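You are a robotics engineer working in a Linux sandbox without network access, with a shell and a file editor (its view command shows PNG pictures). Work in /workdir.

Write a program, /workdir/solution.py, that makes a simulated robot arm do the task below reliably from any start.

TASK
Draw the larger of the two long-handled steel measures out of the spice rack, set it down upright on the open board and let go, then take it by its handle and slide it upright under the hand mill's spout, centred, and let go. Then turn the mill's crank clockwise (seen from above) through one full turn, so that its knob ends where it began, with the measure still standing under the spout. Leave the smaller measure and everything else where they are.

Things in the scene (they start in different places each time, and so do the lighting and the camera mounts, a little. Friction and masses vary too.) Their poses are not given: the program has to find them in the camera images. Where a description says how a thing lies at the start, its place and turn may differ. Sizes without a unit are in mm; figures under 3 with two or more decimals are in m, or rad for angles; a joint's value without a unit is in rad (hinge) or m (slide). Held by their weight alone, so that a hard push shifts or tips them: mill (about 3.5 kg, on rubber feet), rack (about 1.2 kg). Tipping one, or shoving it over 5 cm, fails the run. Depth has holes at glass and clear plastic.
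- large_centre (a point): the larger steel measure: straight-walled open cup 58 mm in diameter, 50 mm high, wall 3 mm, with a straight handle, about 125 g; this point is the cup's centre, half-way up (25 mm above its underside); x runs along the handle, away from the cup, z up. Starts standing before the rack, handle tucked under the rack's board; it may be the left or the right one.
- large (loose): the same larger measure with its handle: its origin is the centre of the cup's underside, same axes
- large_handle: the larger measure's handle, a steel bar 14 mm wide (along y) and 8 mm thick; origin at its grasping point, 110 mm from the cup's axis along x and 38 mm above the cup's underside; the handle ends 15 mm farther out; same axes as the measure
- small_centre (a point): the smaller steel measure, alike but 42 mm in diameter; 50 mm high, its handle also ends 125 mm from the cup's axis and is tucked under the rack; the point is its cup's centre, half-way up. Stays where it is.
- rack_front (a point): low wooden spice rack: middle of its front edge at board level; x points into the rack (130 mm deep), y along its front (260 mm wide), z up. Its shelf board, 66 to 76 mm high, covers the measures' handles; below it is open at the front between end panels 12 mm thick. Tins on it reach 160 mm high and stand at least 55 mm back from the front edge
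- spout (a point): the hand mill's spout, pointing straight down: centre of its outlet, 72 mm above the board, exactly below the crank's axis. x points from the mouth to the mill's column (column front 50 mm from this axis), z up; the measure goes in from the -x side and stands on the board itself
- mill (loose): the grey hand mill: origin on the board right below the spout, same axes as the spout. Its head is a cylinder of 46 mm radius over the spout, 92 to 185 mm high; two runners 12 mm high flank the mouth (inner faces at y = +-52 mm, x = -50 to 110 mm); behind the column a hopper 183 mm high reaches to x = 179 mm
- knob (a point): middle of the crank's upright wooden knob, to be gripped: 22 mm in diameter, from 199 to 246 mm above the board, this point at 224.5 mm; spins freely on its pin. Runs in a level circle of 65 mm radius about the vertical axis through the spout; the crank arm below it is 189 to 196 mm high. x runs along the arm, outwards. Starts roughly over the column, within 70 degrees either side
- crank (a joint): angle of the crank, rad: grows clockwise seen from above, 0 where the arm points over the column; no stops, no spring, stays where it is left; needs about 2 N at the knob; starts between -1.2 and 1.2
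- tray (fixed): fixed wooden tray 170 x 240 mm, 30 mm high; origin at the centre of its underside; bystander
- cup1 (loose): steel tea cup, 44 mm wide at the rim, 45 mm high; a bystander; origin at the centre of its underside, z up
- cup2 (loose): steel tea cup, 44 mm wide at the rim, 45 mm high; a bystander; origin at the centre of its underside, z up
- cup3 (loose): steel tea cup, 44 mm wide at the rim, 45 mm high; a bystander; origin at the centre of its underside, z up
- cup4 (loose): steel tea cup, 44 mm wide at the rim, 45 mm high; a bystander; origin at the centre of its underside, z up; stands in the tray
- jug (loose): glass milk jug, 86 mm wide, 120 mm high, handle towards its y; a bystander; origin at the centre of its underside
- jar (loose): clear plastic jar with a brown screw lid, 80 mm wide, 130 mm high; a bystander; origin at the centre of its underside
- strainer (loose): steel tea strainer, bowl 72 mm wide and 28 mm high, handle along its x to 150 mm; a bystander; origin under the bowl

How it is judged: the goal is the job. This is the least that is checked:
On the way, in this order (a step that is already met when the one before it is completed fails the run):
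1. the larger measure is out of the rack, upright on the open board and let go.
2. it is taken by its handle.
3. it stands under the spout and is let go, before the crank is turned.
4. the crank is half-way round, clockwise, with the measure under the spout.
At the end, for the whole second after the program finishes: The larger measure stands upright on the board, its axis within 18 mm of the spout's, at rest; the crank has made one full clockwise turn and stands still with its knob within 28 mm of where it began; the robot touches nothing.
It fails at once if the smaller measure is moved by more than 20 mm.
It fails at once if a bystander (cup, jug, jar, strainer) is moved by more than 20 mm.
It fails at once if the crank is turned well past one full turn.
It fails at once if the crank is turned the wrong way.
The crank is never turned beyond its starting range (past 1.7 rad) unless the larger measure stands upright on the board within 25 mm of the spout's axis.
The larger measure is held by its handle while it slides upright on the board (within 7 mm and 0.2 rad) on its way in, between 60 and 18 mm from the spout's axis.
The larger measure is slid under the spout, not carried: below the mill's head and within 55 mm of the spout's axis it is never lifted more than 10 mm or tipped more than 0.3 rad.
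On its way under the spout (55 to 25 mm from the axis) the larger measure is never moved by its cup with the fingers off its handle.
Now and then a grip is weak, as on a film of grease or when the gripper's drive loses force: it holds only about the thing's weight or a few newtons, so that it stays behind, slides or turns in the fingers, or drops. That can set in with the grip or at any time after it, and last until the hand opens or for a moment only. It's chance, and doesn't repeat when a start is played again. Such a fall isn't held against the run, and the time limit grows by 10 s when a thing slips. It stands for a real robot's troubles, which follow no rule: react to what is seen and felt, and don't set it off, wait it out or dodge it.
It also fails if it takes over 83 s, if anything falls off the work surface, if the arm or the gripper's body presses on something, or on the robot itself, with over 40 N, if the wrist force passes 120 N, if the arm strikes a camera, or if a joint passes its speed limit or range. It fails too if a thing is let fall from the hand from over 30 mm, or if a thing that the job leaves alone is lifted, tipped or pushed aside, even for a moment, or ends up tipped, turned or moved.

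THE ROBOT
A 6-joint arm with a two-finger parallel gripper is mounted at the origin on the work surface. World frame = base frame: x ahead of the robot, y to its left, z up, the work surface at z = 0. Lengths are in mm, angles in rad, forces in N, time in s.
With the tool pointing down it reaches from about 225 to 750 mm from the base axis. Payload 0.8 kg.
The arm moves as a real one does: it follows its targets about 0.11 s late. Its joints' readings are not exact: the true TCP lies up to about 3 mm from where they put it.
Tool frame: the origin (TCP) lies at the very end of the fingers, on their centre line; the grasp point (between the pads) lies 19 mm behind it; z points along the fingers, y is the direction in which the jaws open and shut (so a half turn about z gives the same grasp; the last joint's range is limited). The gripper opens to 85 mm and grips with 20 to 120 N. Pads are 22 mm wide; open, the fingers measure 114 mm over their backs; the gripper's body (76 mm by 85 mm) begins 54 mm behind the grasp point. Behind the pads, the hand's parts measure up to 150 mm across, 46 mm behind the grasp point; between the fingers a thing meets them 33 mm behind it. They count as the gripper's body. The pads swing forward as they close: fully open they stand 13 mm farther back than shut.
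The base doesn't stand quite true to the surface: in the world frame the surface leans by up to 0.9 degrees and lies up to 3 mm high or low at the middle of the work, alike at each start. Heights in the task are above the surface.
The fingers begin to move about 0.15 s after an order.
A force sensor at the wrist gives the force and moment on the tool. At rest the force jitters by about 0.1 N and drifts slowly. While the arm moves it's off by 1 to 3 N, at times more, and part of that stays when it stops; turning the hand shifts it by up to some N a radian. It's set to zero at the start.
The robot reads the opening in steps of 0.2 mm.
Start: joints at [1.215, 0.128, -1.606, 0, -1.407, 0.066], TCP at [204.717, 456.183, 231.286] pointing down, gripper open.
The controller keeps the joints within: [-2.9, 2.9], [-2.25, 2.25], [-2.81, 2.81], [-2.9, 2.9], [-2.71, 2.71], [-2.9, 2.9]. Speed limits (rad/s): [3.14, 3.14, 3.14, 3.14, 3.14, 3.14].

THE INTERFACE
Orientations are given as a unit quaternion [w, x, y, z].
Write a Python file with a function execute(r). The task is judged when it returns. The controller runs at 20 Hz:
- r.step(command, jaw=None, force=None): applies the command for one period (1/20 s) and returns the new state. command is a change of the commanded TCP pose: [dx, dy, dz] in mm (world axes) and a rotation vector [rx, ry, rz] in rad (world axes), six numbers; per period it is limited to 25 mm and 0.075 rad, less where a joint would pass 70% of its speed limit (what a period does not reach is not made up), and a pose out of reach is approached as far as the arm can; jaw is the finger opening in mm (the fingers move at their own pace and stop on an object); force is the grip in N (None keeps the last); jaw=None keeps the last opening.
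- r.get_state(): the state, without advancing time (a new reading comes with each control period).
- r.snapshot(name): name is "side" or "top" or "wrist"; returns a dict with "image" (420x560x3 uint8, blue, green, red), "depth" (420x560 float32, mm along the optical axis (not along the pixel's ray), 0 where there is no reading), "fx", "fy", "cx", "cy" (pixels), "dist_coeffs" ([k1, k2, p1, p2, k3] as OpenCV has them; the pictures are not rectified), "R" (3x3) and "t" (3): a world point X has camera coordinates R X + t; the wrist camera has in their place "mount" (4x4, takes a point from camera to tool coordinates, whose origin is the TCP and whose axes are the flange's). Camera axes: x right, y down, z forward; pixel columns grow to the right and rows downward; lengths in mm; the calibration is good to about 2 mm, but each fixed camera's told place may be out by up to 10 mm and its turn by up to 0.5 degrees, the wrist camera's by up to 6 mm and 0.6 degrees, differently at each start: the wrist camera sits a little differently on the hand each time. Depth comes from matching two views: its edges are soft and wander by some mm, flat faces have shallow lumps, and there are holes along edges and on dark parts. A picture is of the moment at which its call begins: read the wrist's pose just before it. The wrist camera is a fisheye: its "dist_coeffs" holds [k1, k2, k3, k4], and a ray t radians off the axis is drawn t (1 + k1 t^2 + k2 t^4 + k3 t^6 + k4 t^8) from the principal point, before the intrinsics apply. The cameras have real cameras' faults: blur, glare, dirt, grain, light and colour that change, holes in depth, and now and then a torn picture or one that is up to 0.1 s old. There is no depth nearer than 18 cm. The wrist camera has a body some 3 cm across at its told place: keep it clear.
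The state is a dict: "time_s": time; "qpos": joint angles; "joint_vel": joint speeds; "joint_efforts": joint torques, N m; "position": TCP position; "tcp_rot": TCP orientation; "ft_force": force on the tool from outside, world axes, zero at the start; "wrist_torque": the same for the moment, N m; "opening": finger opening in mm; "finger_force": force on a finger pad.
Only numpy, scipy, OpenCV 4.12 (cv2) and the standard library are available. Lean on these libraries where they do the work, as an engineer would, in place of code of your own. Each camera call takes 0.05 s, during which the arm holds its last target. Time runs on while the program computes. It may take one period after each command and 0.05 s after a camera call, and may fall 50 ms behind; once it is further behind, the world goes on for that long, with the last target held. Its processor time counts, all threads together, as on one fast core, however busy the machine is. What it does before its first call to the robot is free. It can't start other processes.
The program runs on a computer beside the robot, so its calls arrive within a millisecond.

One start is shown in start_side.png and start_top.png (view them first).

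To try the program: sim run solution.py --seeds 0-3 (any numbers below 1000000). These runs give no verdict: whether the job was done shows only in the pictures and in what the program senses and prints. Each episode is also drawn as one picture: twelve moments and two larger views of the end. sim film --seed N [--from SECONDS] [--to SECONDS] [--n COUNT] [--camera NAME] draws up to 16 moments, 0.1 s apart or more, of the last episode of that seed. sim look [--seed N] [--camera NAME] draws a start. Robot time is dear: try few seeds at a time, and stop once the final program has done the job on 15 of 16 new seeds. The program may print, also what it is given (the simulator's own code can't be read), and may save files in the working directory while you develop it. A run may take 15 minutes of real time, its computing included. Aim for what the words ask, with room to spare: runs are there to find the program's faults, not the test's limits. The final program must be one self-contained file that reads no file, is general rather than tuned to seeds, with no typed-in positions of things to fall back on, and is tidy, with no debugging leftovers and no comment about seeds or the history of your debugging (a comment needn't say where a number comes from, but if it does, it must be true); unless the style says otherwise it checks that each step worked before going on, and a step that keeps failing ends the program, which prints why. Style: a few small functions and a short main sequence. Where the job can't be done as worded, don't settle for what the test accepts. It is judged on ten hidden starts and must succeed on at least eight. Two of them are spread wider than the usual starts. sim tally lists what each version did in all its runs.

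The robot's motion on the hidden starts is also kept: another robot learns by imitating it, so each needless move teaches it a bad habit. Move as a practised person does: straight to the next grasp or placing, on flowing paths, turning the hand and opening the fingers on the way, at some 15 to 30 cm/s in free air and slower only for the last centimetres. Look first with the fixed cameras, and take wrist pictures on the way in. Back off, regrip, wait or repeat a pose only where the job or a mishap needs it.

View /workdir/start_side.png

View /workdir/start_top.png

```bash
cd /workdir; ls -la; sim --help; sim run --help; sim film --help; sim look --help; nproc; python3 -c "import matplotlib; print(matplotlib.__version__)"; python3 -V
```

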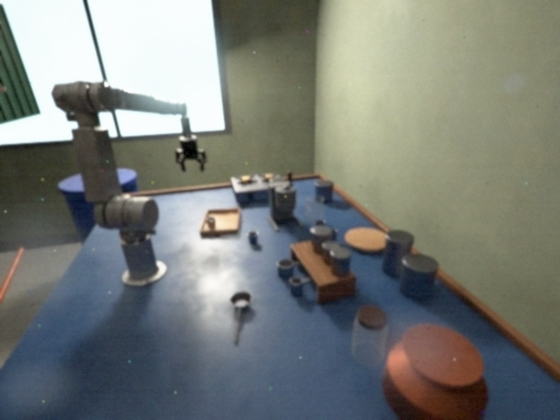

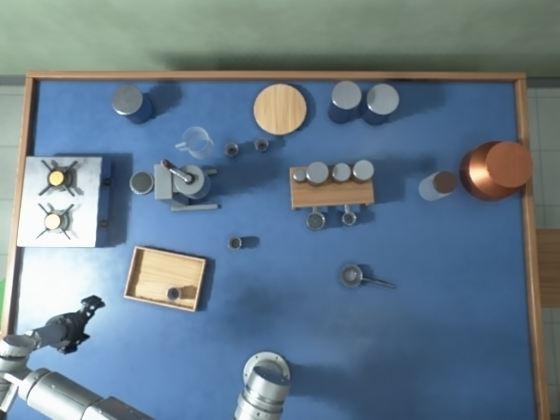

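```text
total 528
drwxr-xr-x  3 agent agent   4096 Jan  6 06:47 .
drwxr-xr-x 23 root  root    4096 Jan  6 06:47 ..
drwxr-xr-x  2 agent agent   4096 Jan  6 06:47 pics
-rw-r--r--  1 agent agent 283628 Jan  1  1970 start_side.png
-rw-r--r--  1 agent agent 239292 Jan  1  1970 start_top.png
usage: sim [-h] {run,look,film,tally} ...

positional arguments:
  {run,look,film,tally}

options:
  -h, --help            show this help message and exit
usage: sim run [-h] [--seeds SEEDS] [--film] program

positional arguments:
  program

options:
  -h, --help     show this help message and exit
  --seeds SEEDS
  --film
usage: sim film [-h] [--seed SEED] [--from START] [--to STOP] [--n N]
                [--camera CAMERA]

options:
  -h, --help       show this help message and exit
  --seed SEED
  --from START
  --to STOP
  --n N
  --camera CAMERA
usage: sim look [-h] [--seed SEED] [--camera CAMERA]

options:
  -h, --help       show this help message and exit
  --seed SEED
  --camera CAMERA
4
Python 3.13.15
Traceback (most recent call last):
  File "<string>", line 1, in <module>
    import matplotlib; print(matplotlib.__version__)
    ^^^^^^^^^^^^^^^^^
ModuleNotFoundError: No module named 'matplotlib'
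```

```bash
cd /workdir; mkdir -p data; cat > cap.py <<'E'
import numpy as np, pickle, time, os
def execute(r):
    d={'state':r.get_state()}
    for n in ['top','side','wrist']:
        d[n]=r.snapshot(n)
    d['top2']=r.snapshot('top'); d['top3']=r.snapshot('top'); d['side2']=r.snapshot('side')
    k=len([f for f in os.listdir('data') if f.startswith('s')])
    pickle.dump(d,open('data/s%d_%d.pkl'%(k,os.getpid()),'wb'))
    print(k,os.getpid(),os.getcwd())
    for n in ['top','side','wrist']:
        print(n,{a:np.round(b,3).tolist() for a,b in d[n].items() if a not in('image','depth')})
    print(d['state'])
E
time sim run cap.py --seeds 0-1; ls data pics; sim tally
```

```text
seed 0: ran (1.6 s)
  peaks (forces smoothed over 0.04 s; joint_speed as a share of its limit): {'wrist_N': 0.03, 'joint_speed': 0.0}
  printed:
    0 869 /workdir
    top {'fx': 381.523, 'fy': 381.523, 'cx': 279.5, 'cy': 209.5, 'dist_coeffs': [-0.05, 0.06, 0.0, 0.0, 0.0], 'R': [[-0.01, -1.0, -0.005], [-0.993, 0.011, -0.12], [0.12, 0.004, -0.993]], 't': [-59.567, 556.123, 1225.177]}
    side {'fx': 306.53, 'fy': 306.53, 'cx': 284.54, 'cy': 218.32, 'dist_coeffs': [0.0, 0.0, 0.0, 0.0, 0.0], 'R': [[0.97, -0.243, -0.01], [-0.116, -0.427, -0.897], [0.214, 0.871, -0.442]], 't': [-538.638, 166.871, 1146.418]}
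    wrist {'fx': 215.852, 'fy': 215.845, 'cx': 279.154, 'cy': 218.145, 'dist_coeffs': [-0.023, 0.003, -0.002, -0.0], 'mount': [[0.001, -0.962, -0.274, 69.216], [1.0, 0.001, -0.001, -3.946], [0.002, -0.274, 0.962, -142.09], [0.0, 0.0, 0.0, 1.0]]}
    {'time_s': 0.0, 'qpos': array([ 1.21470650e+00,  1.28224484e-01, -1.60640790e+00,  1.53729788e-04,
           -1.40698965e+00,  6.58753958e-02]), 'joint_vel': array([ 0.00080906, -0.00059107, -0.00109252, -0.00077294, -0.00170357,
           -0.00028314]), 'joint_efforts': array([ -0.19042897, -17.620403  ,  13.89234195,  -0.6067143 ,
            -0.02017875,   0.0255315 ]), 'position': array([204.67009715, 456.19901849, 231.26365477]), 'tcp_rot': array([-5.20432070e-05,  8.39462473e-01,  5.43417658e-01, -5.70823648e-05]), 'ft_force': array([0., 0., 0.]), 'wrist_torque': array([-7.24102347e-05, -1.01883514e-03,  6.16303969e-04]), 'finger_force': 0.0, 'opening': 85.344}
seed 1: ran (1.6 s)
  peaks (forces smoothed over 0.04 s; joint_speed as a share of its limit): {'wrist_N': 0.03, 'joint_speed': 0.0}
  printed:
    1 868 /workdir
    top {'fx': 381.523, 'fy': 381.523, 'cx': 279.5, 'cy': 209.5, 'dist_coeffs': [-0.05, 0.06, 0.0, 0.0, 0.0], 'R': [[-0.02, -1.0, -0.013], [-0.991, 0.021, -0.129], [0.13, 0.01, -0.992]], 't': [-33.955, 548.139, 1241.18]}
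    side {'fx': 306.53, 'fy': 306.53, 'cx': 284.54, 'cy': 218.32, 'dist_coeffs': [0.0, 0.0, 0.0, 0.0, 0.0], 'R': [[0.965, -0.26, -0.041], [-0.154, -0.432, -0.889], [0.213, 0.864, -0.456]], 't': [-529.758, 186.943, 1143.371]}
    wrist {'fx': 215.852, 'fy': 215.845, 'cx': 279.154, 'cy': 218.145, 'dist_coeffs': [-0.023, 0.003, -0.002, -0.0], 'mount': [[0.001, -0.962, -0.274, 69.216], [1.0, 0.001, -0.001, -3.949], [0.002, -0.274, 0.962, -142.09], [0.0, 0.0, 0.0, 1.0]]}
    {'time_s': 0.0, 'qpos': array([ 1.21471801e+00,  1.28235028e-01, -1.60642395e+00,  1.42277286e-04,
           -1.40698640e+00,  6.59058286e-02]), 'joint_vel': array([-0.00028373,  0.00017928, -0.00085945, -0.00018101,  0.00133734,
            0.00109572]), 'joint_efforts': array([ -0.17660442, -17.70399998,  13.92389437,  -0.59724685,
             0.05026809,   0.05939787]), 'position': array([204.66625562, 456.19534504, 231.2516297 ]), 'tcp_rot': array([-4.05399510e-05,  8.39467109e-01,  5.43410497e-01, -6.30672972e-05]), 'ft_force': array([0., 0., 0.]), 'wrist_torque': array([0.01180888, 0.00787213, 0.00444972]), 'finger_force': 0.0, 'opening': 85.344}
2 run
data:
s0_869.pkl
s1_868.pkl

pics:
version 1, cap.py: 2 runs, on seeds 0-1; peak wrist force 0 N, highest fall 0 mm, largest shift of a thing to be left alone 0 mm
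The program as it stands hasn't run.

real	0m8.122s
user	0m0.031s
sys	0m0.008s
```

```bash
cd /workdir; sim run cap.py --seeds 2-15 | grep -A2 -E "^seed" | grep seed; ls data; cat > view.py <<'E'
import pickle,glob,cv2,numpy as np
def load(k): return pickle.load(open(glob.glob('data/s%d_*'%k)[0],'rb'))
if __name__=='__main__':
    for b in range(2):
        ims=[load(k)['top']['image'] for k in range(b*8,b*8+8)]
        ims.append(ims[0]*0)
        cv2.imwrite('m%d.png'%b,np.vstack([np.hstack(ims[i*3:i*3+3]) for i in range(3)]))
E
python3 view.py
```

```text
seed 2: ran (1.6 s)
seed 3: ran (1.6 s)
seed 4: ran (1.6 s)
seed 5: ran (1.6 s)
seed 6: ran (1.6 s)
seed 7: ran (1.6 s)
seed 8: ran (1.6 s)
seed 9: ran (1.6 s)
seed 10: ran (1.6 s)
seed 11: ran (1.6 s)
seed 12: ran (1.6 s)
seed 13: ran (1.6 s)
seed 14: ran (1.6 s)
seed 15: ran (1.6 s)
s0_869.pkl
s10_3972.pkl
s11_3936.pkl
s12_3969.pkl
s13_3975.pkl
s14_5146.pkl
s15_5114.pkl
s1_868.pkl
s2_1512.pkl
s3_1511.pkl
s4_1510.pkl
s5_1514.pkl
s6_2738.pkl
s7_2744.pkl
s8_2747.pkl
s9_2741.pkl
```

View /workdir/m0.png

View /workdir/m1.png

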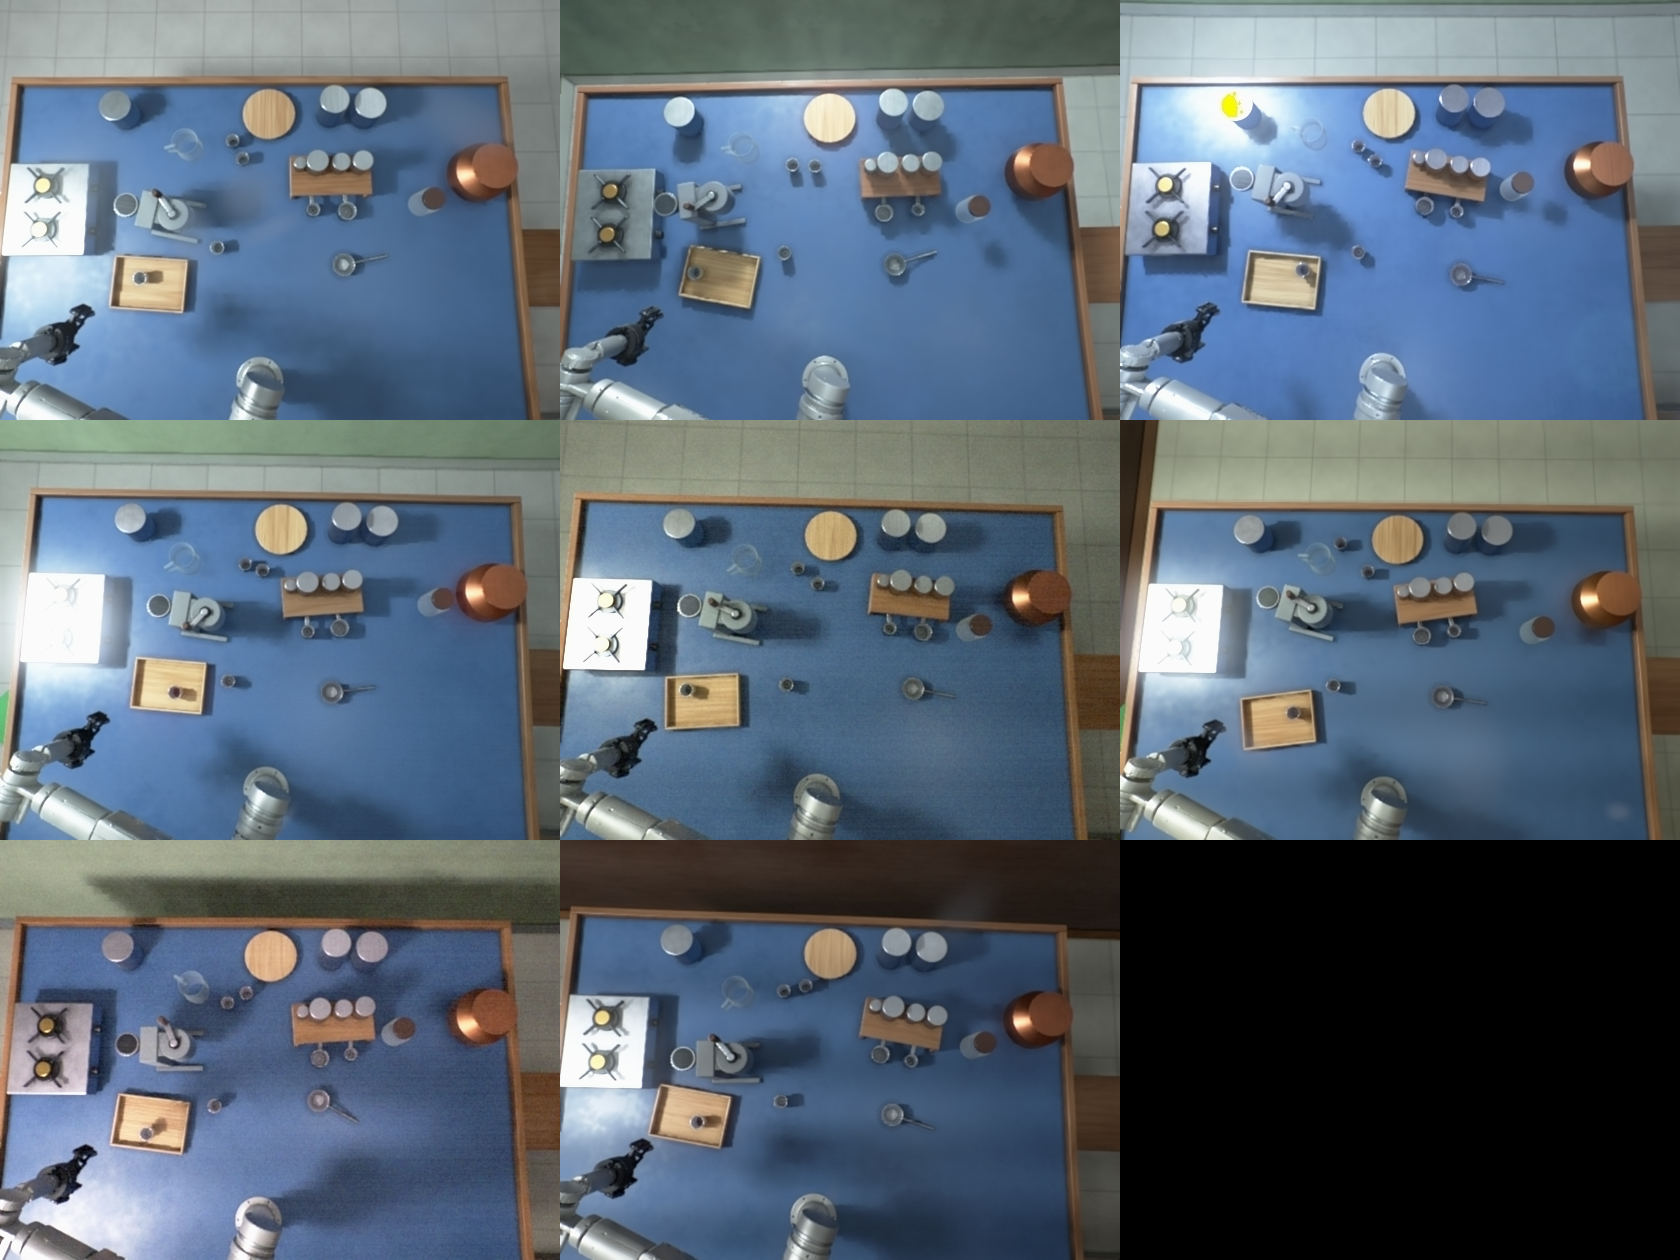

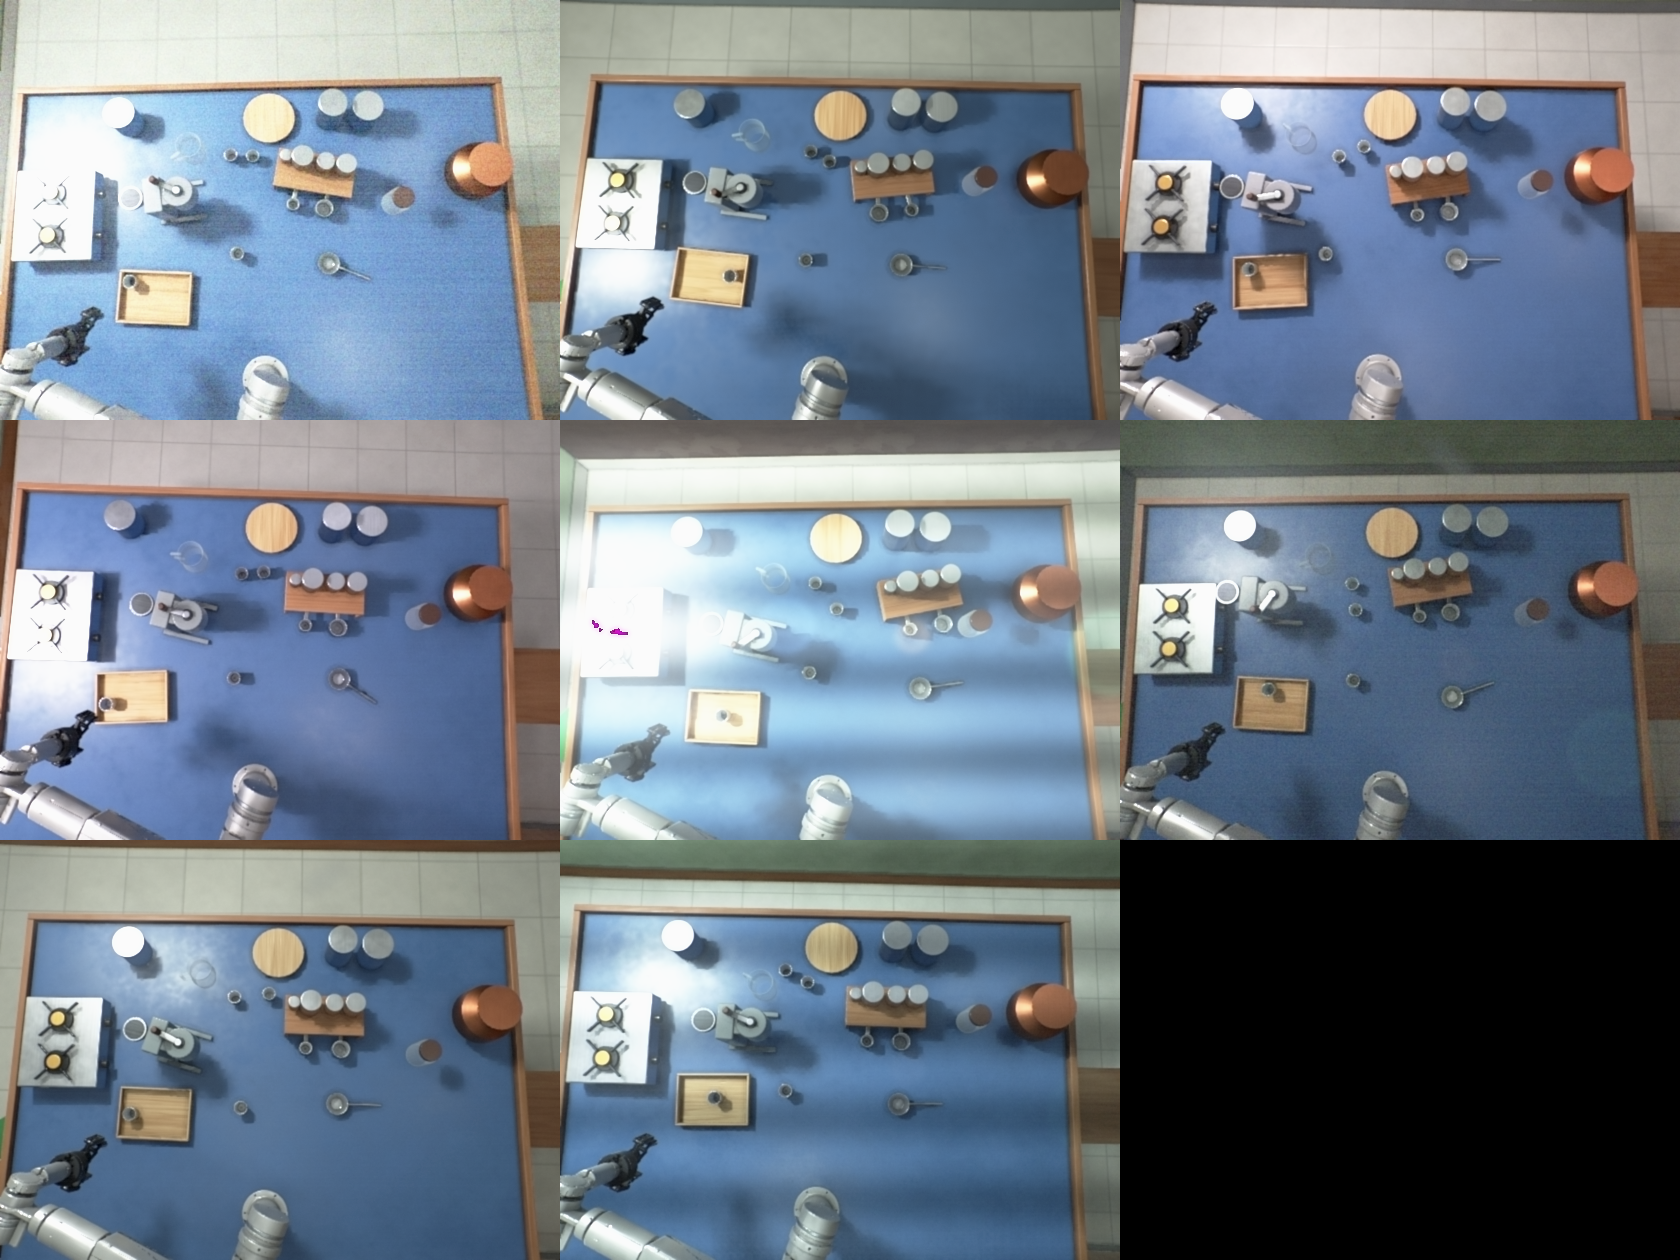

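```bash
cd /workdir; cat > hm.py <<'E'
from view import *
from scipy.spatial.transform import Rotation as Rot
def cloud(s,st=None):
    h,w=s['depth'].shape
    uv=np.stack(np.meshgrid(np.arange(w),np.arange(h)),-1).reshape(-1,1,2).astype(np.float64)
    K=np.array([[s['fx'],0,s['cx']],[0,s['fy'],s['cy']],[0,0,1]])
    if 'mount' in s:
        n=cv2.fisheye.undistortPoints(uv,K,np.array(s['dist_coeffs'],float))
    else: n=cv2.undistortPoints(uv,K,np.array(s['dist_coeffs'],float))
    P=np.c_[n.reshape(-1,2),np.ones(h*w)]*s['depth'].reshape(-1,1)
    if 'mount' in s:
        M=np.array(s['mount']);R=Rot.from_quat(st['tcp_rot'],scalar_first=True).as_matrix()
        P=(P@M[:3,:3].T+M[:3,3])@R.T+st['position']
    else: P=(P-s['t'])@np.array(s['R'])
    P[s['depth'].ravel()==0]=np.nan
    return P.reshape(h,w,3)
def col(z,lo=-10,hi=250):
    c=cv2.applyColorMap(np.clip(np.nan_to_num((z-lo)/(hi-lo))*255,0,255).astype(np.uint8),cv2.COLORMAP_TURBO); c[np.isnan(z)]=0; return c
if __name__=='__main__':
    rows=[]
    for k in (0,12):
        d=load(k); P=cloud(d['top'])
        c=lambda a:cv2.resize(a[120:300,100:420],None,fx=3,fy=3,interpolation=cv2.INTER_NEAREST)
        rows.append(np.hstack([c(d['top']['image']),c(col(P[...,2]))]))
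    cv2.imwrite('a.png',np.vstack(rows))
    d=load(0)
    cv2.imwrite('b.png',np.vstack([np.hstack([d[n]['image'],col(cloud(d[n],d['state'])[...,2])]) for n in('side','wrist')]))
    for k in range(16):
        d=load(k);P=cloud(d['top']);Q=P.reshape(-1,3);Q=Q[(Q[:,0]>150)&(Q[:,0]<750)&(abs(Q[:,1])<450)&(abs(Q[:,2])<25)]
        m=np.ones(len(Q),bool)
        for i in range(5):
            A=np.c_[Q[:,:2]-[450,0],np.ones(len(Q))];c=np.linalg.lstsq(A[m],Q[m,2],rcond=None)[0];e=Q[:,2]-A@c;m=abs(e)<2.5*e[m].std()
        dd=(d['top']['depth']-d['top2']['depth'])[250:330,250:330]
        print(k,c.round(4),e[m].std().round(2),np.median(abs(dd)))
E
python3 hm.py
```

View /workdir/a.png

View /workdir/b.png

```text
0 [-0.0163  0.0106  8.9057] 3.64 3.1294556
1 [-0.0175  0.0178 -2.0351] 3.79 3.0861816
2 [-0.0152  0.0089  0.1872] 3.92 2.9854736
3 [-1.490e-02  4.100e-03  8.723e+00] 3.87 3.081543
4 [-0.012   0.0102  5.5155] 3.79 3.045044
5 [-0.0185  0.0099 -1.6959] 3.99 3.130066
6 [-0.0156  0.0031 -1.9061] 3.9 2.999878
7 [-0.0147  0.009  -3.7992] 3.75 2.9748535
8 [-0.0147  0.0082  5.4434] 3.78 2.991333
9 [-0.0087  0.0079  3.4982] 3.72 2.942505
10 [-0.0115  0.0138  0.905 ] 3.7 2.9701538
11 [-0.0168  0.0145 -1.3488] 3.84 3.1851196
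12 [-0.0208  0.0077  6.1131] 3.86 3.041809
13 [-0.0073  0.0102  4.7394] 3.81 3.2365723
14 [-0.0186  0.0118 10.4555] 3.7 3.1345215
15 [-0.0154  0.0079  0.3487] 3.73 3.1004639
```

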